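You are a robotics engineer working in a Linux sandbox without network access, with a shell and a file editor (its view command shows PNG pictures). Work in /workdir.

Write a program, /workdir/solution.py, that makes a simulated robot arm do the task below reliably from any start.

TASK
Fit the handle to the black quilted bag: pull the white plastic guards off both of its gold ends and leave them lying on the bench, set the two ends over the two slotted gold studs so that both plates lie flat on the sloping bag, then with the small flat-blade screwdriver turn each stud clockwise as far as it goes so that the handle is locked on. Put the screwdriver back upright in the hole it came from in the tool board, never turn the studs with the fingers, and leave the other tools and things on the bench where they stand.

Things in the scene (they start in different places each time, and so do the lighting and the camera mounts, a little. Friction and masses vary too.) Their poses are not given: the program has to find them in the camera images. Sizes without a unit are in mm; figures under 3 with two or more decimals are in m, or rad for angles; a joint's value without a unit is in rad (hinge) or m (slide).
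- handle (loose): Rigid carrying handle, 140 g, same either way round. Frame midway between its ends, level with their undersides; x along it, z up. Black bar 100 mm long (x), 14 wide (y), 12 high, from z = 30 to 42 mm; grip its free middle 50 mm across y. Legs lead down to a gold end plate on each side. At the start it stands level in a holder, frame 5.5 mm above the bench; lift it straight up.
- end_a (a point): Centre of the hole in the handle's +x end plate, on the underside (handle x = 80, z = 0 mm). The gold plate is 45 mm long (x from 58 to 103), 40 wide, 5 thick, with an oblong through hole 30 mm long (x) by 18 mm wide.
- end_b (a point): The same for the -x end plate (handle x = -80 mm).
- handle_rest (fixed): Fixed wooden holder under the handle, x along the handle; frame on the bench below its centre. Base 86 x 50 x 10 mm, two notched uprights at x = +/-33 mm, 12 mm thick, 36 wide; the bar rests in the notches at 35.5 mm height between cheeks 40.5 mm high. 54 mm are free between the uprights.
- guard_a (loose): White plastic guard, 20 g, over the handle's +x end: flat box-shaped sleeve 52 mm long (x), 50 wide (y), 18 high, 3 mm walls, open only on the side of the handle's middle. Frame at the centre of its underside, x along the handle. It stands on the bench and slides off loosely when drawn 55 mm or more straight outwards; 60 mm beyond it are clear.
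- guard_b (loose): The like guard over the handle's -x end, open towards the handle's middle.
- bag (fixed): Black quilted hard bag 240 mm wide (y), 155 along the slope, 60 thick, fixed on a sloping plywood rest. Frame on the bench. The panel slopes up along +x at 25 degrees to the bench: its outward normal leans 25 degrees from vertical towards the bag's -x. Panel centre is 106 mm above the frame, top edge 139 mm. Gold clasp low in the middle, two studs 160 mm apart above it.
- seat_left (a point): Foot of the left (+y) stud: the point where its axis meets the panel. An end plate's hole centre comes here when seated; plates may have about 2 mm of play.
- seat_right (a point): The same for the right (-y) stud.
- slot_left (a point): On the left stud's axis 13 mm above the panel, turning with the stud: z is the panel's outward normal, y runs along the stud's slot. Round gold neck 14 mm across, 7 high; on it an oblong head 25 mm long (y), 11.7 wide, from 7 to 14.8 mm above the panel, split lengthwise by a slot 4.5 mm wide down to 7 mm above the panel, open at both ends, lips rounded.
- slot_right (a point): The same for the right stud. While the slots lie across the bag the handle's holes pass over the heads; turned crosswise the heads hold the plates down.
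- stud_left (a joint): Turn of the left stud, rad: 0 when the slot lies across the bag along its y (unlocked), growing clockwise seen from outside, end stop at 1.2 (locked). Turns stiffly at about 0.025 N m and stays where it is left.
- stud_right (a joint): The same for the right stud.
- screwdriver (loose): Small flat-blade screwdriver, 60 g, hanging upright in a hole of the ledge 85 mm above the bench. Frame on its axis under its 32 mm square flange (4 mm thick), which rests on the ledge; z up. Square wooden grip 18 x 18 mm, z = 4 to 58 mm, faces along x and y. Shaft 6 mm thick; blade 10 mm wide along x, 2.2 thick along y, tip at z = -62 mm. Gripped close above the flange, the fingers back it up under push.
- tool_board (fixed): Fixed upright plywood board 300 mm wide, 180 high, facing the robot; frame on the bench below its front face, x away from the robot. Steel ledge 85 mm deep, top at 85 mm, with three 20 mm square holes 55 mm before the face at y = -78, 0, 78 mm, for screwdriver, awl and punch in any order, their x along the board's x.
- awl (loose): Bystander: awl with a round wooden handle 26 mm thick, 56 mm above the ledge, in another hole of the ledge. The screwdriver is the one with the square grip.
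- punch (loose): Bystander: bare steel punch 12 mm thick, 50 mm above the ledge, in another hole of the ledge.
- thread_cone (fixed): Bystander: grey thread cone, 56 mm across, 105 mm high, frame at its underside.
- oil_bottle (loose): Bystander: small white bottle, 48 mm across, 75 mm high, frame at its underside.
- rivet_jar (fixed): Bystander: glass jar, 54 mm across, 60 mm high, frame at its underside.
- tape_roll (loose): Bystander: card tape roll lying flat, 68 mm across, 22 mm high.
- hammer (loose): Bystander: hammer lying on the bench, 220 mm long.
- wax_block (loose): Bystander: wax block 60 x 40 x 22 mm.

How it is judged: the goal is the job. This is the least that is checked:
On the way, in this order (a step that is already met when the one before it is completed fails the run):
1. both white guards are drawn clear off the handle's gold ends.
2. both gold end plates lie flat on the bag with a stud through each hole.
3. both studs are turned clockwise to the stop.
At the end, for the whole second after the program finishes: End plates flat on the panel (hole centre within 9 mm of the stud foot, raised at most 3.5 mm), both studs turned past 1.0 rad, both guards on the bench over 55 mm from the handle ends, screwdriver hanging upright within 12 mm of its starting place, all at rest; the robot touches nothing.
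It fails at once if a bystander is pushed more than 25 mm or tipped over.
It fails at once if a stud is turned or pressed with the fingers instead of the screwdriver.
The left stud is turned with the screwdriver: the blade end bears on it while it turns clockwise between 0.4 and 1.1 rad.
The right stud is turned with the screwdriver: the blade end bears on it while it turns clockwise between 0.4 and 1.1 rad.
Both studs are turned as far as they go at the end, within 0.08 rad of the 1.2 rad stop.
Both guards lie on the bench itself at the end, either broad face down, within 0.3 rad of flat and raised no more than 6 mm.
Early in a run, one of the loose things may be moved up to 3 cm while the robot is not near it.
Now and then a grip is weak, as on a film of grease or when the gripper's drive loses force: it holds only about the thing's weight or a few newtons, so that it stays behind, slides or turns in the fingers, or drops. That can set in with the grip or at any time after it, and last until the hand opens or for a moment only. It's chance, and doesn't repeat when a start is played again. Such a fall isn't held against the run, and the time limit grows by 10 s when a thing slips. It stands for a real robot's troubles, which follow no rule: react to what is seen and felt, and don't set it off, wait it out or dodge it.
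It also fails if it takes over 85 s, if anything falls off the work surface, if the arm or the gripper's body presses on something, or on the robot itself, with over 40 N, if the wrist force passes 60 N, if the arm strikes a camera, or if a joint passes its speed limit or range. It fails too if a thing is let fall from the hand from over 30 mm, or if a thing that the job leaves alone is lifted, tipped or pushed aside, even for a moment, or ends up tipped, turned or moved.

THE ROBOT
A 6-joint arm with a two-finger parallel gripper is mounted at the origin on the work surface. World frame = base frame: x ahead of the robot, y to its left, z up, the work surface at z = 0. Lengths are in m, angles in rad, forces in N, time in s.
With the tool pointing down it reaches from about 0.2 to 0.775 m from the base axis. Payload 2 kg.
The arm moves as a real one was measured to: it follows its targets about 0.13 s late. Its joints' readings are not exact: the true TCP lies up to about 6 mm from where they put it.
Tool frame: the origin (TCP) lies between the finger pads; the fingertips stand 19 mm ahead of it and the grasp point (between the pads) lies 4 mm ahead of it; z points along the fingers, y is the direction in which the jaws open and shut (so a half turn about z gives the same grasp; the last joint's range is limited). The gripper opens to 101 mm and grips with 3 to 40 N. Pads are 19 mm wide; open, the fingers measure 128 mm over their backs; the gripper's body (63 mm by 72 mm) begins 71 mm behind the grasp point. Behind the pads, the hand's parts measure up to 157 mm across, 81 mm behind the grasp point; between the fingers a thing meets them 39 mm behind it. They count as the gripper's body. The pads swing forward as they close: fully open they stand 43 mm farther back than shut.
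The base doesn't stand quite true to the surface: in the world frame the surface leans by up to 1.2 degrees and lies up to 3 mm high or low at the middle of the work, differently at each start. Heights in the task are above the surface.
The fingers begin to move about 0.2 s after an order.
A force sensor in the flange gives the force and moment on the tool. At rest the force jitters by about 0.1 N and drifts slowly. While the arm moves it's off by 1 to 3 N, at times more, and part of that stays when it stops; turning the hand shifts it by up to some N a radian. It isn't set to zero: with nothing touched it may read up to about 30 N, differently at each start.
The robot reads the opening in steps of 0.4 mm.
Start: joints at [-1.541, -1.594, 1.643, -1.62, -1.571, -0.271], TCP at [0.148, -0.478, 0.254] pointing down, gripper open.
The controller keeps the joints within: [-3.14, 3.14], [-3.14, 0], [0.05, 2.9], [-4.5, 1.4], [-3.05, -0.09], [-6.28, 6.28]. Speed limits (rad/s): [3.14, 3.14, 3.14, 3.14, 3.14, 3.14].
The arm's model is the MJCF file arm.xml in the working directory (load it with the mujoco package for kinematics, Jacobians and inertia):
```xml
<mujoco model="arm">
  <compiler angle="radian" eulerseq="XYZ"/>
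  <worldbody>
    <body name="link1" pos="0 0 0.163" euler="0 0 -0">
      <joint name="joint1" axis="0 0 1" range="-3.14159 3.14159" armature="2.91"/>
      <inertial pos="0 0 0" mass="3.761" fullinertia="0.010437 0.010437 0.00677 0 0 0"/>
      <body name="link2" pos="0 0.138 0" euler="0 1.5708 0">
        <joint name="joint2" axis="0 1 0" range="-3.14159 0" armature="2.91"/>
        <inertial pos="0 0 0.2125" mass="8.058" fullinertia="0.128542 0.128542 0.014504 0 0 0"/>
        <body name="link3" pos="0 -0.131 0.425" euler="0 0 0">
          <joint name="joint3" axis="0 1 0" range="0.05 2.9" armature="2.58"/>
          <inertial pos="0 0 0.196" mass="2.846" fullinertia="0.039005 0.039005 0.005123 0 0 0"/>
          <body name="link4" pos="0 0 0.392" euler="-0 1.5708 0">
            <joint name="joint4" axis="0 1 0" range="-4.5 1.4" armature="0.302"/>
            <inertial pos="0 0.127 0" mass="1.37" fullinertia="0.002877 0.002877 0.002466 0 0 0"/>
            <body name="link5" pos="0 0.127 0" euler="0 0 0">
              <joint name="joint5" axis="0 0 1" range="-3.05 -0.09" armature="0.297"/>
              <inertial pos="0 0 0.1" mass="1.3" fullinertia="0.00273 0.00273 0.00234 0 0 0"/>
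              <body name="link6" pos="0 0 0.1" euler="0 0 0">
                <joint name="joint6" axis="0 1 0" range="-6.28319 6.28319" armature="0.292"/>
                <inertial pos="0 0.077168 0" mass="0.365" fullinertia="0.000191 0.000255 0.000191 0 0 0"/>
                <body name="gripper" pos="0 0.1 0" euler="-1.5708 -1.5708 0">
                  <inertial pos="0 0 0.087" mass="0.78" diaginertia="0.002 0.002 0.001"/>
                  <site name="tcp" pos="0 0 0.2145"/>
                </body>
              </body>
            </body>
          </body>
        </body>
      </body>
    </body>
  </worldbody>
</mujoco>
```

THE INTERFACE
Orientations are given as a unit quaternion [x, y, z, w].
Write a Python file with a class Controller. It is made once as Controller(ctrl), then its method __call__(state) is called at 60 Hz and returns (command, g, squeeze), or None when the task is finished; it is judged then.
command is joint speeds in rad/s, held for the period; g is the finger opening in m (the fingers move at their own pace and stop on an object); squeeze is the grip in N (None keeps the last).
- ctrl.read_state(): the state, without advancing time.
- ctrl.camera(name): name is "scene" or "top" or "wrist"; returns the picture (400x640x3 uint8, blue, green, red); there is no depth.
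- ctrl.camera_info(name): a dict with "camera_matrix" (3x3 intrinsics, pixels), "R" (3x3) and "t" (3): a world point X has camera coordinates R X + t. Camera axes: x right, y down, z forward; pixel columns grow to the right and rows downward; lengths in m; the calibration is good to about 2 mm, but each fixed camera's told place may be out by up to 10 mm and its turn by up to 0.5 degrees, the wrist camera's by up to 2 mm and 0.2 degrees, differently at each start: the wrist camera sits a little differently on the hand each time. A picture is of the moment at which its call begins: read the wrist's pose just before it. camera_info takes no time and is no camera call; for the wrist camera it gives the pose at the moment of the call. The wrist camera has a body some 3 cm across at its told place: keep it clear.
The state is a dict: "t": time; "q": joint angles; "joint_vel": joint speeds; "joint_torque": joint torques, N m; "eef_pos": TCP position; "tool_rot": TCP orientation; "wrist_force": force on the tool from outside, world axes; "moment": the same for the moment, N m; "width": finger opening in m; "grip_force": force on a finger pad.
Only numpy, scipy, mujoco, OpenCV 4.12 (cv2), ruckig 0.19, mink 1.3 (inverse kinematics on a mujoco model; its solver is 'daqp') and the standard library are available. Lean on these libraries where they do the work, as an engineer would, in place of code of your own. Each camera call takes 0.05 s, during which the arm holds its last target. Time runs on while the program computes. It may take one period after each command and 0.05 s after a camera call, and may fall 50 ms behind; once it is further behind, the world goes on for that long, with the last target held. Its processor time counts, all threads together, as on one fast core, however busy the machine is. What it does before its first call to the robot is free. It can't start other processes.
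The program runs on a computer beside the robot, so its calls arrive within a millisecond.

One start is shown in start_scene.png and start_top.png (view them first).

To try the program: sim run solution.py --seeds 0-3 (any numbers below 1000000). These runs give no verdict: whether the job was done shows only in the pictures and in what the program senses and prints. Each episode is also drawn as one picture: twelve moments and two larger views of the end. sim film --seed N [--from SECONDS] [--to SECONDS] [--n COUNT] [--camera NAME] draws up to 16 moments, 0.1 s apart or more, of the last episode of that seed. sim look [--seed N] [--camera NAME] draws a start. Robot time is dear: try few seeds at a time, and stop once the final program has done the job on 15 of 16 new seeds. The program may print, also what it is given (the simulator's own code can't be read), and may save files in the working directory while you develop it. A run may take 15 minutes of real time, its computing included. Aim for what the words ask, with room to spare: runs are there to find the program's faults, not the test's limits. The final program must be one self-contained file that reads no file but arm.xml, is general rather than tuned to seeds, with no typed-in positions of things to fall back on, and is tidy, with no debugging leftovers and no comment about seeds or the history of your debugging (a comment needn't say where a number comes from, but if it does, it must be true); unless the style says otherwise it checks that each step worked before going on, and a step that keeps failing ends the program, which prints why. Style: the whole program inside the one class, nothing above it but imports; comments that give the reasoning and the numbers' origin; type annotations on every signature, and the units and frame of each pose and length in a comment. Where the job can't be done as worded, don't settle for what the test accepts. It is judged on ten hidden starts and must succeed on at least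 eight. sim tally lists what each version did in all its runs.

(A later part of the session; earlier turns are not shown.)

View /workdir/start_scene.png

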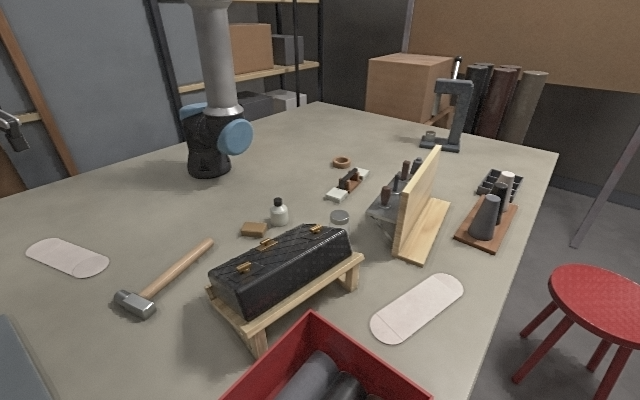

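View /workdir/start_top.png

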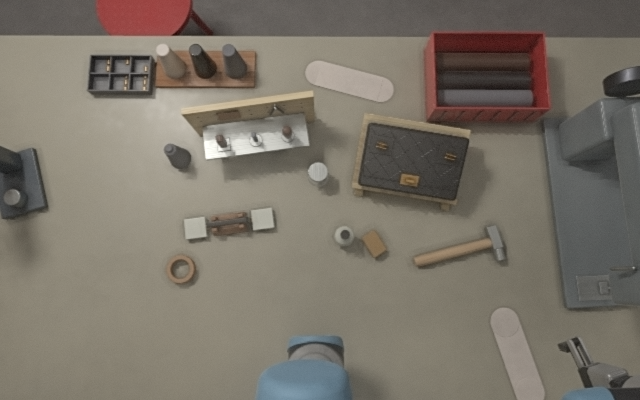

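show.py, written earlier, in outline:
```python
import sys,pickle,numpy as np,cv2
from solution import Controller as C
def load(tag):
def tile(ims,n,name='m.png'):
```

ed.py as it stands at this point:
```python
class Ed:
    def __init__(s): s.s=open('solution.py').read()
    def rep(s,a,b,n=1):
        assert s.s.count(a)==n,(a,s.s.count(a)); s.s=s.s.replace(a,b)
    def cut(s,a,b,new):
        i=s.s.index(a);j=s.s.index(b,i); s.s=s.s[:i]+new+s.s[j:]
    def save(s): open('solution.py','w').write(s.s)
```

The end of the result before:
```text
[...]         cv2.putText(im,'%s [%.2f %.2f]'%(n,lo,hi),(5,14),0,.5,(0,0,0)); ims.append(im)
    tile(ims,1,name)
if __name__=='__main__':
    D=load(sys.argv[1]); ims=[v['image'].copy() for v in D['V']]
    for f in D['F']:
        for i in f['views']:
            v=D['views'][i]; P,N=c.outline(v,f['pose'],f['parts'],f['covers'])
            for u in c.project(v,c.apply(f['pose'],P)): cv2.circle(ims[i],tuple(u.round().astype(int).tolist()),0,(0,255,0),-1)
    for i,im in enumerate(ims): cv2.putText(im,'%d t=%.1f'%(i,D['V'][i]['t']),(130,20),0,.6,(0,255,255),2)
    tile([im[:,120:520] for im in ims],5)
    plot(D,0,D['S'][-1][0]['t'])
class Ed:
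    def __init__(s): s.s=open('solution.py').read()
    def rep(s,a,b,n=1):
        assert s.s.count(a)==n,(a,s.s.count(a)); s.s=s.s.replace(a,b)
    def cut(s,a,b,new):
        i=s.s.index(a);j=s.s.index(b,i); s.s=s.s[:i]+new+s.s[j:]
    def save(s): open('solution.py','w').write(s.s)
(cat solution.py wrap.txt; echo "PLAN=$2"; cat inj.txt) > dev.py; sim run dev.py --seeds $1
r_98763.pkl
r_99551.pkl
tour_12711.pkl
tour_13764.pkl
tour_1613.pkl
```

```bash
cd /workdir && sed -n 244,470p solution.py
```

```bash
cd /workdir && sed -n 470,678p solution.py
```

```text

    def inspect_handle(self, rough: np.ndarray) -> Steps:
        """Pose of the handle standing within 30 mm of `rough`, or None if it is not there."""
        self.opening = 0.07  # the far plate shows between the fingers
        view = yield from self.look(self.target @ self.pose(z=-0.04), self.over(rough, 0.025, 0, 0.115))
        yaws = np.arange(-0.3, 0.31, 0.03)
        top, _ = self.search(view, rough @ self.pose(z=0.005), self.BARE_HANDLE, 0.03, yaws, 0.002)  # the plates' tops
        found = top @ self.pose(z=-0.005)
        # One end may rest on a stud's head or an upright: 15 mm over 160 mm is 0.09 rad.
        guesses = [rough, found] + [found @ self.pose(z=0.007, ry=tilt) for tilt in (0.09, -0.09)]
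        return self.fit_handle(view, guesses, (0.01, 0.01, 0.01, 0.003, 0.02, 0.1))

    def find_dropped_handle(self, seat: np.ndarray) -> Steps:
        """Pose of the handle standing on its plates anywhere on the bench or on the bag's panel."""
        self.opening = 0.07
        yield from self.move(self.at_height(self.target, 0.26), self.parked)
        yield from self.settle()
        view = self.picture("top")
        unchanged = abs(view.warm - self.first_top_view.warm) < 0.08
        view.warm[unchanged] = self.bench_warmth["top"]  # so that the clasp, studs and wood cannot pass for plates
        yaws = np.radians(np.arange(-180, 0, 5))
        candidates = [self.search_bench(view, 0.005, self.BARE_HANDLE, yaws),
                      self.search(view, seat @ self.pose(z=0.005), self.BARE_HANDLE, 0.12, yaws + np.pi / 2, 0.004)]
        top, score = max(candidates, key=itemgetter(1))
        if score > 0.3:
            yield from self.move(self.at_height(self.over(top), 0.26))
            handle = yield from self.inspect_handle(top @ self.pose(z=-0.005))
            if handle is not None:
                return handle
        raise self.Failed("the handle was dropped and does not stand upright anywhere in sight")

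    def take_handle(self, handle: np.ndarray) -> Steps:
        """Grips the bar and lifts it 35 mm. Returns `held`, or None with the handle left where it was."""
        self.opening = 0.034
        height = 0.033  # TCP above the plates' undersides: the bar (30 to 42 mm) lies well inside the pads
        yield from self.move(self.over(handle, z=0.085), self.over(handle, z=height + 0.016))
        yield from self.move(self.over(handle, z=height), speed=0.035, limit=8)
        if (yield from self.grip(self.BAR_WIDTH, 40)):
            gripped = self.target
            held = np.linalg.inv(gripped) @ handle
            view = yield from self.look(gripped @ self.pose(z=-0.035))
            seen = self.fit_held_handle(view, held)
            if seen is not None and abs(self.offset(held, seen)[2]) < 0.006 and self.gripping(self.BAR_WIDTH):
                return seen
            self.say("the handle slipped as it was lifted")
            yield from self.put_back(gripped)
        yield from self.set_opening(0.036)
        return None

    def set_handle_down(self, seat: np.ndarray, held: np.ndarray) -> Steps:
        """Carries the handle to the seat and lets go. Returns its rough pose, or None if it fell on the way."""
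        hover = seat @ self.pose(z=0.05) @ np.linalg.inv(held)
        high = max(0.2, self.target[2, 3])  # m, world z of the TCP: the plates pass 28 mm above the bag's top edge
        yield from self.move(self.at_height(self.target, high), hover @ self.pose(z=-0.015), hover)
        # m, seat frame. The holes leave 2.5 mm along the handle and 2 mm across, which sets the steps.
        for x, y in ((0, 0), (0, 0.002), (0, -0.002), (0.003, 0), (-0.003, 0)):
            yield from self.settle()
            seen = self.fit_held_handle(self.picture(), held)
            if self.empty_handed():
                self.say("the handle fell on the way")
                return None
            held = held if seen is None else seen
            place = seat @ self.pose(x, y)
            to_tool = np.linalg.inv(held)
            yield from self.move(place @ self.pose(z=0.022) @ to_tool)  # the heads are 14.8 mm high
            if not (yield from self.move(place @ self.pose(z=0.006) @ to_tool, speed=0.025, limit=6)):
                yield from self.move(place @ self.pose(z=-0.005) @ to_tool, speed=0.01, limit=7)
            if self.offset(seat, self.tool() @ held)[2] < 0.008:
                break
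            self.say("a plate landed on a stud's head")
            yield from self.move(place @ self.pose(z=0.028) @ to_tool)
        else:
            raise self.Failed("the handle's holes do not go over the studs")
        yield from self.set_opening(0.036)
        return seat

    def find_screwdriver(self, board: np.ndarray) -> Steps:
        """Pose of the hole (on the ledge's top, axes as the row's) that holds the tool with the square grip."""
        self.opening = 0.1  # takes the fingers out of the picture
        row = board @ self.pose(-0.055, rz=np.pi)  # the camera stays on the robot's side of the board
        view = yield from self.look(self.at_height(self.target, 0.26), self.over(row, -0.01, 0, 0.15))
        row = self.fit_ledge(view, row)
        self.opening = 0.04
        holes = [row @ self.pose(y=y) for y in (-0.078, 0, 0.078)]
        # The bare punch scores nothing. Seen aslant, the awl's outline can pass for the square grip's, so both
        # wooden tools are also looked at head-on, the likelier last, and that view counts double.
        scores = np.array([self.fit_hanging_screwdriver(view, hole)[1] for hole in holes])
        for i in np.argsort(scores)[1:]:
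            view = yield from self.look(self.over(holes[i], z=0.11))
            scores[i] += 2 * self.fit_hanging_screwdriver(view, holes[i])[1]
        if max(scores) < 0.9:
            raise self.Failed("no tool on the ledge has a square grip")
        return holes[np.argmax(scores)]

    def inspect_screwdriver(self, hole: np.ndarray) -> Steps:
        """Pose of the screwdriver hanging upright in the hole, or None if it does not."""
        above = self.over(hole, z=0.11)  # fingertips 35 mm above the tools
        view = yield from self.look(self.at_height(self.target, above[2, 3]), above)
        driver, quality = self.fit_hanging_screwdriver(view, hole)
        return driver if quality > 0.25 else None

    def take_screwdriver(self, hole: np.ndarray) -> Steps:
        """Grips the screwdriver and draws it out. Returns the hold."""
        height = 0.0065 + self.fingertip(self.GRIP_WIDTH)  # fingertips 2.5 mm above the flange, to back it up
        for _ in range(self.TRIES):
            driver = yield from self.inspect_screwdriver(hole)
            if driver is None:
                raise self.Failed("the screwdriver does not hang in its hole")
            yield from self.move(self.over(driver, z=height + 0.012), speed=0.15, limit=12)
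            yield from self.move(self.over(driver, z=height), speed=0.03, limit=6)
            if (yield from self.grip(self.GRIP_WIDTH, 40)):
                gripped = self.target
                held = np.linalg.inv(gripped) @ driver
                hold = SimpleNamespace(held=held, looked=self.fit_held_grip(self.picture(), held))
                # After 25 mm the blade is still in the hole, so a screwdriver that slides out falls back into place.
                view = yield from self.look(gripped @ self.pose(z=-0.025))
                if self.holds_firmly(hold, self.track_screwdriver(view, hold)):
                    yield from self.move(self.over(driver, z=height + 0.075), speed=0.2, limit=12)
                    if not self.empty_handed():
                        return hold
                self.say("the screwdriver slipped as it was lifted")
                yield from self.put_back(gripped)
            yield from self.set_opening(0.04)
        raise self.Failed("the screwdriver does not stay in the hand")

    def lock_stud(self, slot: np.ndarray, turn: float, hole: np.ndarray, hold: SimpleNamespace) -> Steps:
        """Turns one stud from `turn` to its stop. Returns the hold on the screwdriver, renewed if that slipped."""
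        regrips = 0
        # m, across the slot: its rounded lips guide in a blade that is up to about 2 mm off.
        for aside in (0, 0, 0.002, -0.002, 0.004, -0.004):
            held = yield from self.hover_blade(slot, hold)
            if self.empty_handed() or (not self.holds_firmly(hold, held) and regrips < 2):
                self.say("the screwdriver slipped, hanging it up to grip it afresh")
                regrips += 1
                yield from self.hang_screwdriver(hole, hold)
                hold = yield from self.take_screwdriver(hole)
                held = yield from self.hover_blade(slot, hold)
            # Seen slips are allowed for; below that the grip's known pose is better than the picture's.
            held = hold.held if self.holds_firmly(hold, held) else held
            entry = slot @ self.pose(rz=-turn) @ self.pose(y=aside)
            yield from self.drive_stud(entry, turn, np.linalg.inv(held @ self.pose(z=self.TIP_Z)))
            view = yield from self.look(self.target @ self.pose(z=-0.03))
            turn = self.read_turn(view, slot)
            self.say(f"stud seen at {turn:.2f} rad")
            if turn > 1.15:  # the stop is at 1.2 and the reading good to about 0.03
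                return hold
        raise self.Failed("a stud does not turn to its stop")

    def hover_blade(self, slot: np.ndarray, hold: SimpleNamespace) -> Steps:
        """Brings the blade above the slot pose. Returns `held` as it is seen there."""
        # 45 mm under the tip leave room for a screwdriver that has slid down in the fingers on the way.
        hover = slot @ self.pose(z=0.045 - self.TIP_Z) @ np.linalg.inv(hold.held)
        gap = np.linalg.norm(hover[:3, 3] - self.target[:3, 3])
        if gap > 0.2:  # from the board: with the TCP at 0.29 m the tip passes over the board, the tools and the handle
            yield from self.move(self.at_height(self.target, 0.29), hover @ self.pose(z=-0.03), hover)
        elif gap > 0.05:  # from the other stud: over the handle's 42 mm
            yield from self.move(self.target @ self.pose(z=-0.025), hover @ self.pose(z=-0.01), hover)
        view = yield from self.look(hover)
        return self.track_screwdriver(view, hold)

    def drive_stud(self, entry: np.ndarray, turn: float, to_tool: np.ndarray) -> Steps:
        """Sets the blade in the slot and turns clockwise. `to_tool`: the tool's pose in the blade tip's frame."""
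        yield from self.move(entry @ self.pose(z=0.007) @ to_tool)
        yield from self.move(entry @ self.pose(z=-0.011) @ to_tool, speed=0.012, limit=5)
        depth = self.offset(entry, self.tool() @ np.linalg.inv(to_tool))[2]
        if depth > -0.0005:  # in the slot frame the lips are at +1.8 mm and the floor at -6 mm
            self.say("the blade missed the slot")
            return
        seated = entry @ self.pose(z=depth + 0.0004)  # eases the push, with the blade still on the slot's floor
        yield from self.move(seated @ to_tool)
        # The blade's play in the slot puts the stop at about 1.53 rad of the hand, and grip and stop then yield about
        # 1 rad per N m (both measured). So 1.7 rad leans on the stop with several times the stud's friction. That is
        # surer than feeling for it: the moment's zero can wander by 0.7 N m per rad as the hand turns.
        free_force, angle, rate = self.force, 0.0, 0.0
        while turn + angle < 1.7:
            rate = min(rate + 4 * self.DT, 0.9 if turn + angle < 1.45 else 0.5)
            angle += rate * self.DT
            yield self.servo(seated @ self.pose(rz=-angle) @ to_tool)
            if self.state["width"] > self.GRIP_WIDTH + 0.003 or np.linalg.norm(self.force - free_force) > 20:
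                self.say("the screwdriver twists in the fingers or jams")
                break
        yield from self.wait(0.1)
        # Unwind only the spring in the grip, so that the blade comes free without turning the stud back.
        yield from self.move(seated @ self.pose(rz=-max(angle - 0.17, 0.0)) @ to_tool)

    def hang_screwdriver(self, hole: np.ndarray, hold: SimpleNamespace) -> Steps:
        """Hangs the screwdriver in the hole, and leaves the open hand above it."""
        clear = hole @ self.pose(z=0.1)  # the screwdriver's pose with its tip 38 mm above the ledge
        hover = clear @ np.linalg.inv(hold.held)
        yield from self.move(self.target @ self.pose(z=-0.025), self.at_height(self.target, 0.29),
                             self.at_height(hover @ self.pose(0.02), 0.28), hover)
        yield from self.lower_into_hole(hole, hold)
        yield from self.set_opening(0.04)
        driver = yield from self.inspect_screwdriver(hole)
        if driver is None:
            raise self.Failed("the screwdriver fell, or does not hang upright in its hole")
        off_centre = np.linalg.norm(self.offset(hole, driver)[:2])
        self.say(f"screwdriver hangs {1000 * off_centre:.0f} mm from the hole's centre")

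    def lower_into_hole(self, hole: np.ndarray, hold: SimpleNamespace) -> Steps:
        """Lowers the screwdriver until its flange rests on the ledge. Stops short if it has left the hand."""
        # m, along the hole's x, the only way the tip can swing between flat pads; the blade has 5 mm of room.
        for x in (0, 0.006, -0.006, 0.012, -0.012):
            yield from self.settle()
            if self.empty_handed():
                return
            held = self.track_screwdriver(self.picture(), hold)
            to_tool = np.linalg.inv(hold.held if self.holds_firmly(hold, held) else held)
            yield from self.move(hole @ self.pose(x, 0, 0.07) @ to_tool)  # the tip meets the ledge's level at 62 mm
            if (yield from self.move(hole @ self.pose(x, 0, 0.054) @ to_tool, speed=0.025, limit=6)):
                self.say("the blade landed on the ledge")
                yield from self.move(hole @ self.pose(x, 0, 0.08) @ to_tool)
                continue
            for z, speed, limit in ((0.009, 0.05, 8), (-0.005, 0.015, 4)):  # slowly where the flange should land
                goal = hole @ self.pose(x, 0, z) @ to_tool
                if self.empty_handed() or (yield from self.move(goal, speed=speed, limit=limit)):
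                    break
            return
        raise self.Failed("the blade does not find its hole")

    # ------------------------------------------------------------------ measuring the things

    def calibrate_wrist_camera(self) -> None:
        """Finds the wrist camera's true place on the hand from the open fingers, dark against the bench."""
        view = self.picture()
        # mm, tool frame. The pads are seen 1 mm farther apart than the opening reads (measured).
        half, tip = 500 * view.width + 0.5, 1000 * self.fingertip(view.width)
```

```text
        half, tip = 500 * view.width + 0.5, 1000 * self.fingertip(view.width)
        fingers = [self.box((-9.5, 9.5), (s * half, s * (half + 13)), (tip - 25, tip)) for s in (1, -1)]
        # Only the tips and pads have a plain shape: the fingers' backs and roots are left out.
        covers = [self.box((-12, 12), (s * (half + 12), s * (half + 30)), (tip - 40, tip + 3)) for s in (1, -1)]
        covers.append(self.box((-12, 12), (-70, 70), (tip - 40, tip - 27)))
        seen, quality = self.fit([view], "dark", view.tool, fingers, covers, (0.003,) * 3 + (self.FIXED,) * 3,
                                 (10, 4, 3), contrast=5, swell=1e-3, in_hand=True)
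        if quality > 0.6:
            self.camera_shift = -self.offset(view.tool, seen)[:3]
        else:
            self.say("the fingers are not seen clearly, keeping the wrist camera's told place")

    def fit_stud(self, view: View, rough: np.ndarray) -> np.ndarray:
        """World point of the slot frame's origin, for a bare stud within 50 mm of the slot pose `rough`."""
        _, _, stats, centres = cv2.connectedComponentsWithStats((view.warm > 0.25).astype(np.uint8))
        blobs = [self.onto_plane(view, centre, rough) for centre, area in zip(centres, stats[:, cv2.CC_STAT_AREA])
                 if 200 < area < 2000]  # pixels; a stud covers some hundreds
        # mm, slot frame: the head's two halves with their rounded lips, and the neck that fills the gap between them.
        halves = [np.vstack([self.box((-12.5, 12.5), (y - 1.8, y + 1.8), (-6, 0)),
                             self.box((-11.2, 11.2), (y - 1.3, y + 1.3), (1.3,)),
                             self.box((-10.7, 10.7), (y,), (1.8,))]) for y in (4.05, -4.05)]
        neck = np.vstack([self.box((7 * np.cos(a),), (7 * np.sin(a),), (-13, -6)) for a in np.arange(16) * np.pi / 8])
        spread = (0.01, 0.01, self.FIXED, self.FIXED, self.FIXED, 0.3)
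        fits = [self.fit([view], "warm", blob, halves, [neck], spread, (3, 3, 2), contrast=0.02, swell=1)
                for blob in blobs if np.linalg.norm(blob[:3, 3] - rough[:3, 3]) < 0.05]
        slot, quality = max(fits, key=itemgetter(1), default=(rough, 0.0))  # bits of the plywood are warm too
        if quality < 0.3:
            raise self.Failed("the wrist camera does not show a stud")
        return slot[:3, 3]

    def read_turn(self, view: View, slot: np.ndarray) -> float:
        """The stud's clockwise turn: the direction along which the middle of its head shows the sharpest stripes."""
        along, across = np.arange(-0.006, 0.0061, 0.0005), np.arange(-0.0075, 0.0076, 0.00025)  # m, within the hole
        grid = np.stack(np.broadcast_arrays(along[:, None], across, 0.0), axis=-1)
        turns = np.arange(-0.2, 1.4, 0.02)
        sharpness = []
        for turn in turns:
            pixels = self.project(view, self.apply(slot @ self.pose(rz=-turn), grid))
            sharpness.append(np.sum(np.diff(self.sample(view.dark, pixels).mean(axis=0)) ** 2))
        return float(turns[np.argmax(sharpness)])

    def fit_guard(self, views: list[View], rough: np.ndarray, side: int) -> np.ndarray:
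        """Pose of the guard within 40 mm of `rough`, from its bright top. A second view adds its height."""
        top, _ = self.search(views[-1], rough @ self.pose(z=0.018), self.GUARD, 0.04, np.arange(-0.3, 0.31, 0.1), 0.002)
        bar = self.box((-24 * side, -70 * side), (-10, 10), (5, 48))  # may hide part of the open side
        spread = (0.01, 0.01, 0.005 if len(views) > 1 else self.FIXED, self.FIXED, self.FIXED, 0.2)
        guard, quality = self.fit(views, "white", top @ self.pose(z=-0.018), [self.box((-26, 26), (-25, 25), (18,))],
                                  [bar], spread, (8, 4, 3), contrast=3, swell=1)
        if quality < 0.3:
            raise self.Failed("the wrist camera does not show a guard")
        return guard

    def guard_is_crowded(self, view: View, guard: np.ndarray, side: int) -> bool:
        """Whether the tape roll or wax block, both warm and 22 mm high, stands where the fingers would pass."""
        along = side * np.arange(-0.018, 0.081, 0.002)  # m, guard frame: the 60 mm pull, the pads' width and 8 mm spare
        across = np.arange(0.03, 0.055, 0.002)  # the open fingers' backs are 45 mm out
        points = np.stack(np.meshgrid(along, np.r_[across, -across], 0.022), axis=-1)
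        warmth = self.sample(view.warm, self.project(view, self.apply(guard, points))) - self.bench_warmth["wrist"]
        return np.sum(warmth > 0.1) > 5

    def fit_handle(self, view: View, guesses: list[np.ndarray], spread: Sequence[float]) -> Optional[np.ndarray]:
        """The handle's pose from the outline of its gold plates, or None if no guess leads to it."""
        plates = [self.box((58 * s, 103 * s), (-20, 20), (5,)) for s in (1, -1)]
        covers = [self.box((44 * s, 62 * s), (-9, 9), (0, 42)) for s in (1, -1)]  # the legs
        covers.append(self.box((-52, 52), (-8, 8), (30, 42)))  # the bar
        best, best_quality = None, 0.65
        for guess in guesses:
            handle, quality = self.fit([view], "gold", guess, plates, covers, spread, (10, 5, 3), contrast=3)
            if quality > best_quality:
                best, best_quality = handle, quality
            if quality > 0.9:
                break
        return best

    def fit_held_handle(self, view: View, held: np.ndarray) -> Optional[np.ndarray]:
        """`held` as it is now, from the plate under the camera, or None if the handle is not seen in the hand."""
        if self.empty_handed():
            return None
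        pivot = self.pose(z=0.036)  # handle frame: the middle of the bar
        guesses = [view.tool @ held @ self.pose(z=drop) @ pivot @ self.pose(ry=tilt) @ np.linalg.inv(pivot)
                   for drop in (0, -0.015) for tilt in (0, 0.15, -0.15, 0.3, -0.3)]
        handle = self.fit_handle(view, guesses, (0.005, 0.001, 0.005, 0.001, 0.02, 0.005))
        if handle is None:
            return None
        # One plate gives its own place along x to 0.5 mm but its height only to 3 mm (measured): less is not a slip.
        seen = np.linalg.inv(view.tool) @ handle
        change = self.offset(held, seen)
        return seen if abs(change[2]) > 0.004 or abs(change[4]) > 0.03 else held @ self.pose(change[0])

    def fit_ledge(self, view: View, rough: np.ndarray) -> np.ndarray:
        """The row pose, within 40 mm of `rough`, from the outline of the steel ledge."""
        ledge = self.box((-55, 30), (-125, 125), (0,))
        best, best_quality = None, 0.6
        shifts = itertools.product(np.arange(-2, 3) * 0.015, repeat=2)  # m; a fit reaches about 10 mm
        for x, y in sorted(shifts, key=np.linalg.norm):
            row, quality = self.fit([view], "steel", rough @ self.pose(x, y), [ledge], [],
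                                    (0.01, 0.01, 0.01, 0.005, 0.001, 0.05), (16, 8, 4, 3), contrast=1)
            if quality > best_quality:
                best, best_quality = row, quality
            if quality > 0.88:
                break
        if best is None:
            raise self.Failed("the wrist camera does not show the ledge")
        return best

    def fit_hanging_screwdriver(self, view: View, hole: np.ndarray) -> tuple[np.ndarray, float]:
        """Pose and fit quality of a square grip standing upright on the ledge near the hole."""
        return self.fit([view], "brown", hole, [self.box((-9, 9), (-9, 9), (4, 58))], [],
                        (0.005, 0.005) + (self.FIXED,) * 4, (12, 6, 3), contrast=1.2)

    def fit_held_grip(self, view: View, held: np.ndarray) -> np.ndarray:
        """`held` as the two ends of the screwdriver's wooden grip show it.

        Between flat pads it can only slide along itself or swing about the pads' middle, so two picture rows fix it:
        where the wood begins above the flange, and where it ends at the top.
        """
        ends = np.array([(0.009, 0.007), (-0.0065, 0.057)])  # m, screwdriver x and z at which they show (measured)
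        pivot = 0.02  # m, screwdriver z of the pads' middle
        slide, swing = (grid.reshape(-1, 1) for grid in np.meshgrid(np.arange(-0.036, 0.006, 0.00025),
                                                                    np.arange(-0.16, 0.161, 0.004)))
        x, z = ends[:, 0], ends[:, 1] - pivot + slide
        points = np.stack([x * np.cos(swing) + z * np.sin(swing), np.zeros_like(z),
                           z * np.cos(swing) - x * np.sin(swing) + pivot], axis=-1)
        pixels = self.project(view, self.apply(view.tool @ held, points))
        column = round(pixels[..., 0].mean())
        rise = gaussian_filter1d(view.brown[:, column - 10:column + 11].mean(axis=1), 1.5, order=1)
        at_base, at_top = np.interp(pixels[..., 1], np.arange(len(rise)), rise).T
        best = np.argmax(2 * at_base - at_top - 3 * abs(swing[:, 0]))  # the base is the clearer edge; swings are rare
        return held @ self.pose(z=pivot, ry=swing[best, 0]) @ self.pose(z=slide[best, 0] - pivot)

    def track_screwdriver(self, view: View, hold: SimpleNamespace) -> np.ndarray:
        """`held` as it is now. Comparing with how the grip looked when it was taken cancels the fit's bias."""
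        looks = self.fit_held_grip(view, hold.looked)
        # Gold or wood behind the grip can mimic its top end, but its base is always seen against the steel flange.
        # That moves 2 pixels for a slide of 2 mm or a swing of 5 mm at the tip; less is no slip.
        base = (0.009, 0, 0.007)  # m, screwdriver frame
        before, now = (self.project(view, self.apply(view.tool @ pose, base)) for pose in (hold.looked, looks))
        return hold.held if abs(now[1] - before[1]) < 2 else looks @ np.linalg.inv(hold.looked) @ hold.held

    def holds_firmly(self, hold: SimpleNamespace, held: np.ndarray) -> bool:
        """Whether the fingers still press and the blade's tip is within 4 mm of where it was when gripped."""
        tip = (0, 0, self.TIP_Z)
        moved = np.linalg.norm(self.apply(held, tip) - self.apply(hold.held, tip))
        return moved < 0.004 and self.gripping(self.GRIP_WIDTH)

    # ------------------------------------------------------------------ vision tools

    def look(self, *goals: np.ndarray) -> Steps:
        """Moves through the tool poses and returns the wrist camera's view from the last."""
        yield from self.move(*goals)
        yield from self.settle()
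        return self.picture()

    def picture(self, camera: str = "wrist") -> View:
        self.state = self.ctrl.read_state()
        info, tool = self.ctrl.camera_info(camera), self.tool()
        image = self.ctrl.camera(camera)
        rotation = np.array(info["R"])
        centre = -rotation.T @ info["t"] + (tool[:3, :3] @ self.camera_shift if camera == "wrist" else 0)
        matrix = info["camera_matrix"] @ np.c_[rotation, -rotation @ centre]
        view = self.make_view(camera, image, matrix, centre, tool, self.state["width"])
        # The middle of each camera's first picture is mostly bare bench.
        self.bench_warmth.setdefault(camera, float(np.median(view.warm[160:260, 100:540])))
        return view

    def make_view(self, camera: str, image: np.ndarray, matrix: np.ndarray, centre: np.ndarray, tool: np.ndarray,
                  width: float) -> View:
        """`matrix` (3x4) projects world points, `centre` is the camera's world point, `width` the opening.

        Colour ratios (warm, brown) hardly change with light and shade; colour differences and plain levels put
        edges in the right place. Each channel is high on the thing it is used for.
        """
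        blue, green, red = cv2.split(cv2.GaussianBlur(image.astype(np.float32), (0, 0), 0.7) + 8)  # +8 calms the blacks
        return self.View(camera=camera, matrix=matrix, centre=centre, tool=tool, width=width,
                         warm=cv2.log(red / blue), brown=100 * cv2.log(red / green),
                         gold=red - blue, steel=blue - red, white=blue, dark=-green)

    @staticmethod
    def project(view: View, points: np.ndarray) -> np.ndarray:
        """Pixels (column, row) of world points."""
        homogeneous = points @ view.matrix[:, :3].T + view.matrix[:, 3]
        return homogeneous[..., :2] / homogeneous[..., 2:]

    @staticmethod
    def sample(channel: np.ndarray, pixels: np.ndarray) -> np.ndarray:
        return map_coordinates(channel, [pixels[..., 1], pixels[..., 0]], order=1, mode="nearest")

    def onto_plane(self, view: View, pixel: np.ndarray, frame: np.ndarray) -> np.ndarray:
        """The pose `frame`, slid in its xy plane until its origin shows at the pixel."""
        x, y, w = np.linalg.solve(view.matrix @ frame[:, [0, 1, 3]], [*pixel, 1])
        return frame @ self.pose(x / w, y / w)

    def search_bench(self, view: View, height: float, pattern: Sequence[tuple],
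                     yaws: np.ndarray) -> tuple[np.ndarray, float]:
        """`search` at a height above the bench, over 0.8 m square around the middle of the arm's reach ahead."""
        return self.search(view, self.pose(0.5, 0, height), pattern, 0.4, yaws, 0.005)

    def search(self, view: View, plane: np.ndarray, pattern: Sequence[tuple], span: float, yaws: np.ndarray,
               cell: float) -> tuple[np.ndarray, float]:
        """Best pose and score (1 is perfect) of a pattern in the xy plane of the pose `plane`.

        It is tried within `span` of the origin in steps of `cell`, turned by each of `yaws` about z.
        """
        # Grey lies 0.16 below the bench's warmth in the top camera and 0.08 in the paler wrist camera (measured).
        warmth = (view.warm - self.bench_warmth[view.camera]) / (0.16 if view.camera == "top" else 0.08)
        if view.camera == "top":  # it sees the robot's blue caps, which must not pass for grey things
            warmth[cv2.dilate((warmth < -2).astype(np.uint8), np.ones((5, 5))) > 0] = 0
        warmth = np.clip(warmth, -1, 1)
        nx, ny = (int(max(abs(patch[i]) + patch[i + 2] / 2 for patch in pattern) / 1000 / cell) for i in (0, 1))
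```

```bash
cd /workdir && cat > t.py <<'E'
from show import *
import glob,os
from scipy.ndimage import gaussian_filter1d
for tag in ['44464','59210']:
    D=load(tag)
    ims=[]
    for i,v in enumerate(D['views']):
        if abs(v.width-0.018)<0.003:
            prof=v.brown[:,310:331].mean(axis=1); r=gaussian_filter1d(prof,1.5,order=1)
            im=D['V'][i]['image'][150:400,270:370].copy(); im=cv2.resize(im,None,fx=2,fy=2,interpolation=cv2.INTER_NEAREST)
            cv2.putText(im,str(i),(3,15),0,.5,(0,255,255)); ims.append(im)
    tile(ims,len(ims),f'm{tag}.png'); print(len(ims))
E
python t.py
```

View /workdir/m44464.png

```text
11
7
```

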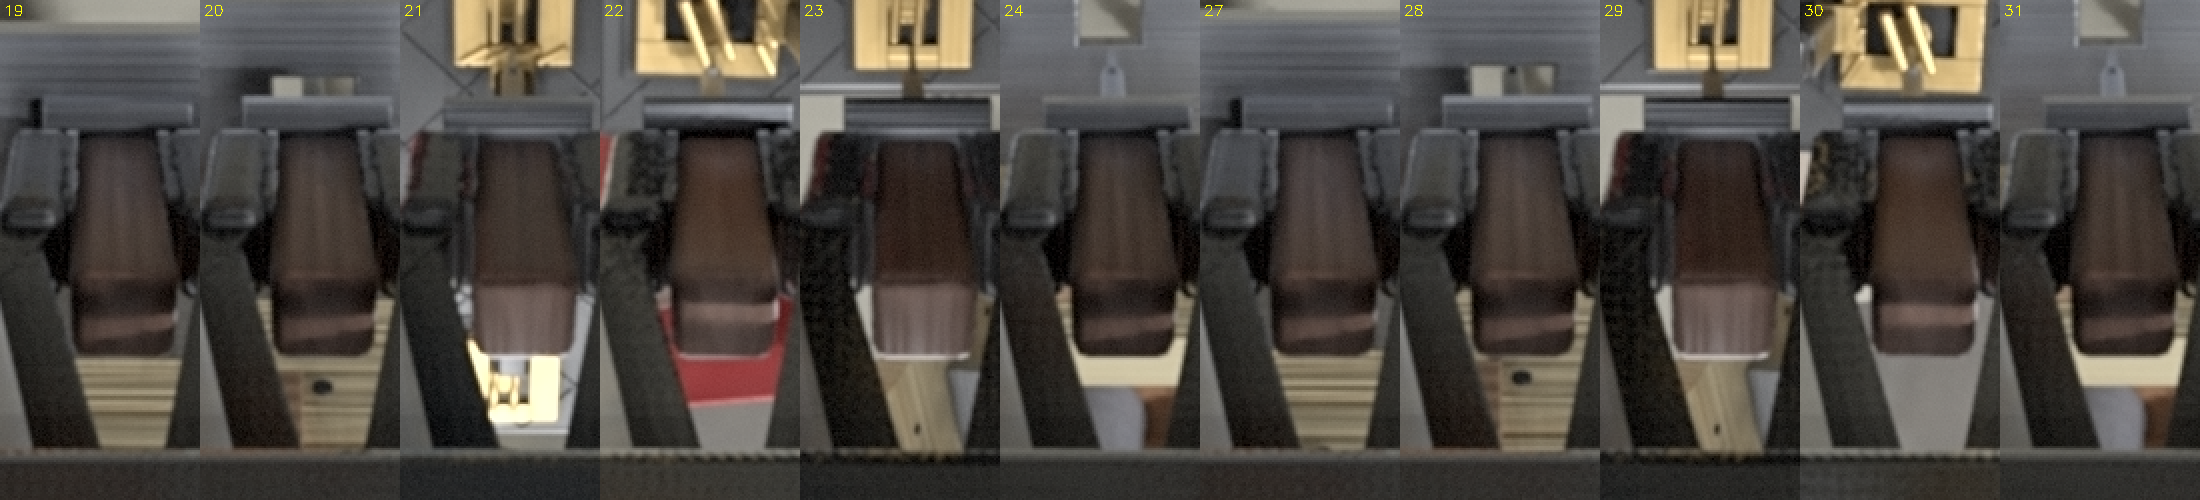

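```bash
cd /workdir && cat > t.py <<'E'
from show import *
import glob,os
from types import SimpleNamespace as NS
fs=sorted(glob.glob('d/r_*.pkl'),key=os.path.getmtime)[-36:]
held0=c.pose(z=0.0065+c.fingertip(.018))@c.pose(rx=np.pi)
for f in fs:
    tag=f[4:9]
    try: D=load(tag)
    except Exception as e: continue
    out=[];looked=None;prev=False
    for i,v in enumerate(D['views']):
        g=abs(v.width-0.018)<0.002
        if g and not prev: looked=c.fit_held_grip(v,held0); out.append('|')
        elif g:
            l=c.fit_held_grip(v,looked); b=(0.009,0,0.007)
            p0,p1=(c.project(v,c.apply(v.tool@p,b)) for p in (looked,l))
            d=(c.apply(l@np.linalg.inv(looked)@held0,(0,0,-.062))-c.apply(held0,(0,0,-.062)))*1e3
            out.append('%.1f(%.0f,%.0f)'%(p1[1]-p0[1],d[0],d[2]))
        prev=g
    print(tag,' '.join(out))
E
python t.py
```

```text
21781 | -0.4(1,0) 1.9(-2,-2) 1.9(-2,-2) 1.0(13,-4) 2.0(-2,-2) 2.0(-2,-2) -1.2(2,1) 0.0(0,-0)
69766 | 0.2(0,-0) 0.2(0,-0) 0.2(0,-0) -0.9(-14,5) 0.0(0,-0) -0.0(0,-0) 3.7(12,-5) -0.3(0,0)
89096 | 0.0(0,-0) 0.3(0,-0) 0.9(-1,-1) 0.3(13,-3) 0.2(0,-0) 0.9(-1,-1) -2.5(4,1) 0.0(0,-0)
22293 | 0.0(0,-0) 0.9(-1,-1) -2.1(2,1) 0.8(-0,-1) -0.4(4,-1) 0.9(-1,-1)
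14344 | 0.0(0,-0) 0.0(0,-0) 0.9(13,-4) 0.3(-0,-0) -0.8(1,0) 0.2(0,-0)
57591 | 0.0(-0,-0) -0.1(0,-0) 3.1(12,-5) -0.1(0,-0) -0.0(3,-1) 0.3(-0,-0)
08640 | -0.1(1,-0) -1.2(2,1) 1.3(13,-4) -1.2(2,1) -2.7(7,1) 0.0(-0,-0)
28927 | 0.0(-0,-0) 0.9(-2,-1) 2.3(12,-4) 0.9(-2,-1) -1.2(2,1) 0.0(-0,-0)
18919 | 1.5(-2,-1) 1.5(-2,-1) -1.7(13,-2) 1.5(-2,-1) 1.5(-2,-1) 2.2(-3,-2)
27103 | 0.0(0,-0) 0.0(0,-0) 5.4(12,-7) -0.9(2,0) -0.7(3,-0) -0.2(1,-0)
70348 | 0.3(0,-0) 0.2(0,-0) 5.4(12,-7) 0.3(-0,-0) 0.0(2,-1) 0.2(0,-0)
98763 | 0.0(0,-0) 1.0(-1,-1) 0.1(7,-2) 0.4(-1,-0) 0.0(0,-0) 0.2(0,-0)
40519 | 0.0(0,-0) -0.8(1,0) 5.6(11,-7) 0.0(0,-0) -1.9(2,1) 0.0(0,-0)
00358 | 0.0(0,-0) -13.8(1,14) -13.9(2,14) | 0.0(0,-0) 0.0(0,-0) 2.7(13,-5) 0.2(0,-0) 0.0(0,-0) 0.2(0,-0)
06338 
78679 
27263 | -0.1(0,-0) 0.0(0,-0) 5.4(12,-7) -0.1(1,-0) 0.0(0,-0) 0.0(0,-0)
12800 | 0.0(0,-0) 0.0(0,-0) 0.1(8,-2) 0.0(0,-0) 0.0(0,-0) 0.2(0,-0)
56636 | 0.3(-0,-0) -0.6(2,0) -0.8(-3,2) -0.7(2,0) -0.6(2,0) 0.2(0,-0)
54489 | 0.0(0,-0) 0.8(-1,-1) 1.0(13,-4) 0.9(-2,-1) -1.1(1,1) 0.0(0,-0)
55149 | -0.2(-0,0) -1.1(1,1) -6.6(-16,14) -1.0(1,1) -6.6(-16,14) 0.0(0,-0)
25259 | 0.2(-1,-0) -0.6(0,0) 5.1(12,-7) -0.7(1,0) -0.8(0,1) -0.5(-0,0)
10231 | 0.0(0,-0) -1.2(2,1) 4.9(12,-6) -0.8(1,0) -0.9(1,1) 0.0(0,-0)
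68240 | 0.3(-0,-0) -0.4(1,0) -0.4(7,-1) -0.5(1,0) -0.6(1,0) -0.2(1,-0)
84468 | 0.0(0,-0) -0.8(1,0) -1.1(0,1) -1.2(2,1) -0.1(10,-2) -0.1(0,-0)
46181 | 0.0(-0,-0) 0.5(-0,-0) 3.8(11,-5) 0.2(0,-0) 1.1(-2,-1) 0.9(-1,-1)
11183 | 0.0(0,-0) 0.0(0,-0) 0.1(-0,-0) 0.0(0,-0) -0.1(9,-2) -0.1(1,-0) -0.2(-0,0) -0.1(0,-0) -0.2(-0,0) -0.1(0,-0)
99551 | 0.0(0,-0) | 0.2(0,-0) 0.5(0,-0) 5.0(12,-7) 0.1(1,-0) -2.6(4,1) 0.2(0,-0)
73175 
59210 | -0.2(-0,0) -0.2(-0,0) -2.2(1,2) -1.0(1,1) -1.9(2,1) -0.2(-0,0)
44464 | 0.0(-0,-0) 2.0(-4,-1) 5.1(12,-6) 3.0(-5,-2) 0.0(-0,-0) | 0.1(-0,-0) 3.0(-4,-2) -0.8(1,0) 0.1(-0,-0)
```

```bash
cd /workdir && python - <<'E'
from ed import Ed
e=Ed()
e.rep("""        # That moves 2 pixels for a slide of 2 mm or a swing of 5 mm at the tip; less is no slip.
""","""        # Shading alone shifts that edge by up to 3 pixels (measured), so a slip counts from 4 pixels: a slide of 4 mm,
        # or a swing of 10 mm at the tip.
""")
e.rep("abs(now[1] - before[1]) < 2 else","abs(now[1] - before[1]) < 4 else")
e.save()
E
awk 'length>120{print FILENAME": "FNR}' solution.py
cat >> wrap.txt <<'E'
E
sed -i 's/r=super().guard_is_crowded(\*a); return r or FORCE/r=super().guard_is_crowded(*a); print("crowded",r); return r or FORCE/' wrap.txt
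sim run solution.py --seeds 407,409 ; sim tally | tail -3
```

```text
seed 407: ran (67.6 s)
  peaks (forces smoothed over 0.04 s; joint_speed as a share of its limit): {'wrist_N': 24.15, 'joint_speed': 0.82}
  printed:
     10.8 s  guard drawn off by 60 mm
     12.0 s  no room for a finger beside the guard, drawing it by its top
     17.9 s  guard drawn off by 60 mm
     21.8 s  the handle slipped as it was lifted
     23.2 s  the handle is not seated, fetching it again
     25.9 s  the handle slipped as it was lifted
     28.7 s  the handle is not seated, fetching it again
     37.1 s  handle seated, its holes seen within 2 mm of the studs
     51.9 s  stud seen at 1.20 rad
     59.5 s  stud seen at 1.20 rad
     66.2 s  screwdriver hangs 0 mm from the hole's centre
     66.2 s  done: handle locked on, screwdriver back in its hole
seed 409: ran (58.12 s)
  peaks (forces smoothed over 0.04 s; joint_speed as a share of its limit): {'wrist_N': 12.4, 'joint_speed': 0.82}
  printed:
     10.8 s  guard drawn off by 60 mm
     12.0 s  no room for a finger beside the guard, drawing it by its top
     17.9 s  guard drawn off by 60 mm
     27.6 s  handle seated, its holes seen within 3 mm of the studs
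     42.4 s  stud seen at 1.22 rad
     50.0 s  stud seen at 1.20 rad
     56.8 s  screwdriver hangs 0 mm from the hole's centre
     56.8 s  done: handle locked on, screwdriver back in its hole
seed 407 drawn, picture: /workdir/pics/film_69_407.png
seed 409 drawn, picture: /workdir/pics/film_69_409.png
2 run
version 15, solution.py: 17 runs, on seeds 306,400-415; peak wrist force 14 N, highest fall 0 mm, largest shift of a thing to be left alone 15 mm
version 16, dev.py: 2 runs, on seeds 407,414; peak wrist force 12 N, highest fall 0 mm, largest shift of a thing to be left alone 3 mm
version 17, solution.py as it stands: 2 runs, on seeds 407,409; peak wrist force 24 N, highest fall 0 mm, largest shift of a thing to be left alone 2 mm
```

View /workdir/pics/film_69_407.png

```bash
cd /workdir && sim film --seed 407 --from 19.5 --to 28 --n 16
```

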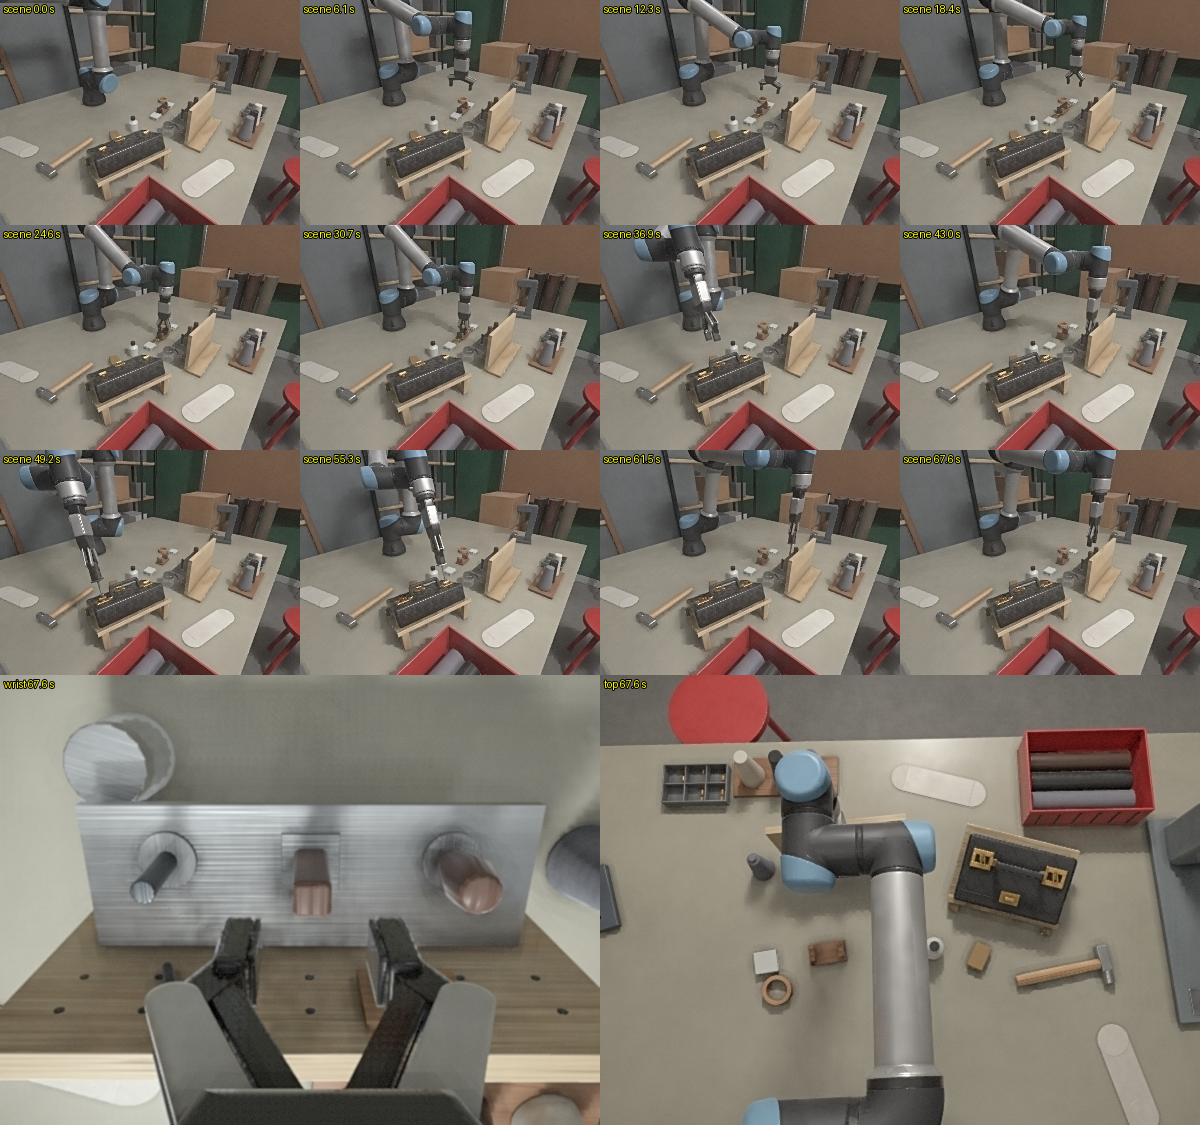

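```text
picture: /workdir/pics/part_7_407.png
```

```bash
cd /workdir && sim film --seed 407 --from 20 --to 27.5 --n 16 --camera wrist
```

```text
picture: /workdir/pics/part_8_407.png
```

View /workdir/pics/part_8_407.png

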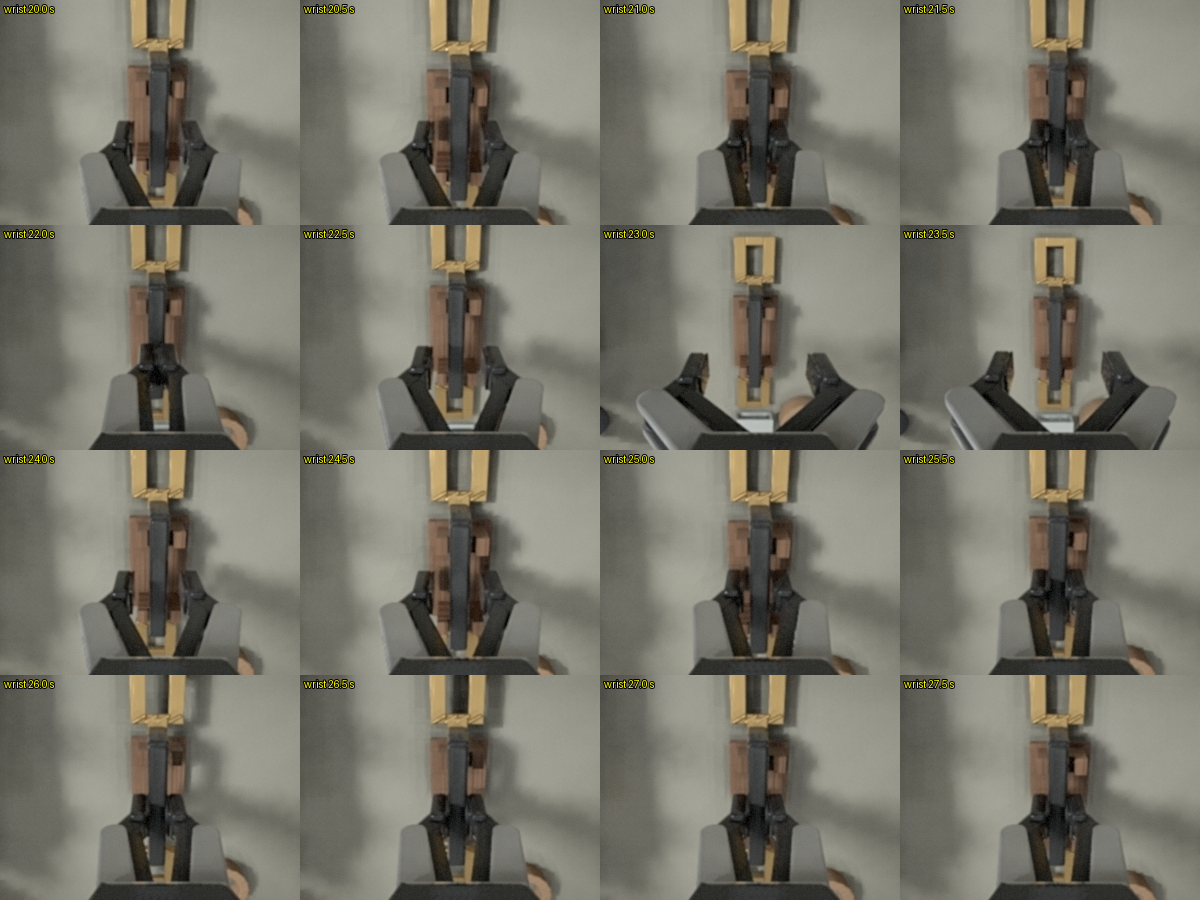

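```bash
cd /workdir && sim run solution.py --seeds 500-503; sim tally | tail -1;  sim run solution.py --seeds 504-507; sim tally | tail -1
```

```text
seed 500: ran (56.58 s)
  peaks (forces smoothed over 0.04 s; joint_speed as a share of its limit): {'wrist_N': 12.78, 'joint_speed': 0.8}
  printed:
     10.9 s  guard drawn off by 60 mm
     16.2 s  guard drawn off by 59 mm
     26.1 s  handle seated, its holes seen within 2 mm of the studs
     40.7 s  stud seen at 1.20 rad
     48.4 s  stud seen at 1.20 rad
     55.2 s  screwdriver hangs 0 mm from the hole's centre
     55.2 s  done: handle locked on, screwdriver back in its hole
seed 501: ran (56.5 s)
  peaks (forces smoothed over 0.04 s; joint_speed as a share of its limit): {'wrist_N': 11.58, 'joint_speed': 0.76}
  printed:
     11.0 s  guard drawn off by 60 mm
     16.3 s  guard drawn off by 60 mm
     26.1 s  handle seated, its holes seen within 2 mm of the studs
     40.8 s  stud seen at 1.20 rad
     48.4 s  stud seen at 1.20 rad
     55.1 s  screwdriver hangs 0 mm from the hole's centre
     55.1 s  done: handle locked on, screwdriver back in its hole
seed 502: ran (58.55 s)
  peaks (forces smoothed over 0.04 s; joint_speed as a share of its limit): {'wrist_N': 12.78, 'joint_speed': 0.78}
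  printed:
     10.8 s  guard drawn off by 60 mm
     12.0 s  no room for a finger beside the guard, drawing it by its top
     17.9 s  guard drawn off by 60 mm
     28.1 s  handle seated, its holes seen within 3 mm of the studs
     42.6 s  stud seen at 1.20 rad
     50.4 s  stud seen at 1.20 rad
     57.2 s  screwdriver hangs 1 mm from the hole's centre
     57.2 s  done: handle locked on, screwdriver back in its hole
seed 503: ran (64.48 s)
  peaks (forces smoothed over 0.04 s; joint_speed as a share of its limit): {'wrist_N': 17.48, 'joint_speed': 0.77}
  printed:
     10.8 s  guard drawn off by 60 mm
     16.1 s  guard drawn off by 60 mm
     20.0 s  the handle slipped as it was lifted
     21.4 s  the handle is not seated, fetching it again
     24.1 s  the handle slipped as it was lifted
     25.5 s  the handle is not seated, fetching it again
     33.9 s  handle seated, its holes seen within 4 mm of the studs
     48.7 s  stud seen at 1.20 rad
     56.3 s  stud seen at 1.22 rad
     63.1 s  screwdriver hangs 0 mm from the hole's centre
     63.1 s  done: handle locked on, screwdriver back in its hole
seed 500 drawn, picture: /workdir/pics/film_73_500.png
seed 501 drawn, picture: /workdir/pics/film_73_501.png
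seed 502 drawn, picture: /workdir/pics/film_73_502.png
seed 503 drawn, picture: /workdir/pics/film_73_503.png
4 run
version 17, solution.py as it stands: 6 runs, on seeds 407,409,500-503; peak wrist force 24 N, highest fall 0 mm, largest shift of a thing to be left alone 3 mm
seed 504: ran (55.73 s)
  peaks (forces smoothed over 0.04 s; joint_speed as a share of its limit): {'wrist_N': 16.24, 'joint_speed': 0.81}
  printed:
     10.8 s  guard drawn off by 60 mm
     16.1 s  guard drawn off by 60 mm
     25.8 s  handle seated, its holes seen within 2 mm of the studs
     40.2 s  stud seen at 1.18 rad
     47.8 s  stud seen at 1.20 rad
     54.4 s  screwdriver hangs 1 mm from the hole's centre
     54.4 s  done: handle locked on, screwdriver back in its hole
seed 505: ran (57.38 s)
  peaks (forces smoothed over 0.04 s; joint_speed as a share of its limit): {'wrist_N': 10.67, 'joint_speed': 0.77}
  printed:
     10.9 s  guard drawn off by 60 mm
     16.3 s  guard drawn off by 60 mm
     26.5 s  handle seated, its holes seen within 3 mm of the studs
     41.6 s  stud seen at 1.18 rad
     49.4 s  stud seen at 1.18 rad
     56.0 s  screwdriver hangs 0 mm from the hole's centre
     56.0 s  done: handle locked on, screwdriver back in its hole
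seed 506: ran (55.92 s)
  peaks (forces smoothed over 0.04 s; joint_speed as a share of its limit): {'wrist_N': 10.96, 'joint_speed': 0.8}
  printed:
     10.9 s  guard drawn off by 59 mm
     16.2 s  guard drawn off by 60 mm
     25.8 s  handle seated, its holes seen within 3 mm of the studs
     40.3 s  stud seen at 1.20 rad
     47.9 s  stud seen at 1.22 rad
     54.6 s  screwdriver hangs 0 mm from the hole's centre
     54.6 s  done: handle locked on, screwdriver back in its hole
seed 507: ran (60.67 s)
  peaks (forces smoothed over 0.04 s; joint_speed as a share of its limit): {'wrist_N': 19.33, 'joint_speed': 0.81}
  printed:
     10.9 s  guard drawn off by 60 mm
     16.2 s  guard drawn off by 60 mm
     20.1 s  the handle slipped as it was lifted
     21.5 s  the handle is not seated, fetching it again
     30.1 s  handle seated, its holes seen within 3 mm of the studs
     44.9 s  stud seen at 1.18 rad
     52.5 s  stud seen at 1.16 rad
     59.3 s  screwdriver hangs 0 mm from the hole's centre
     59.3 s  done: handle locked on, screwdriver back in its hole
seed 504 drawn, picture: /workdir/pics/film_77_504.png
seed 505 drawn, picture: /workdir/pics/film_77_505.png
seed 506 drawn, picture: /workdir/pics/film_77_506.png
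seed 507 drawn, picture: /workdir/pics/film_77_507.png
4 run
version 17, solution.py as it stands: 10 runs, on seeds 407,409,500-507; peak wrist force 24 N, highest fall 0 mm, largest shift of a thing to be left alone 3 mm
```

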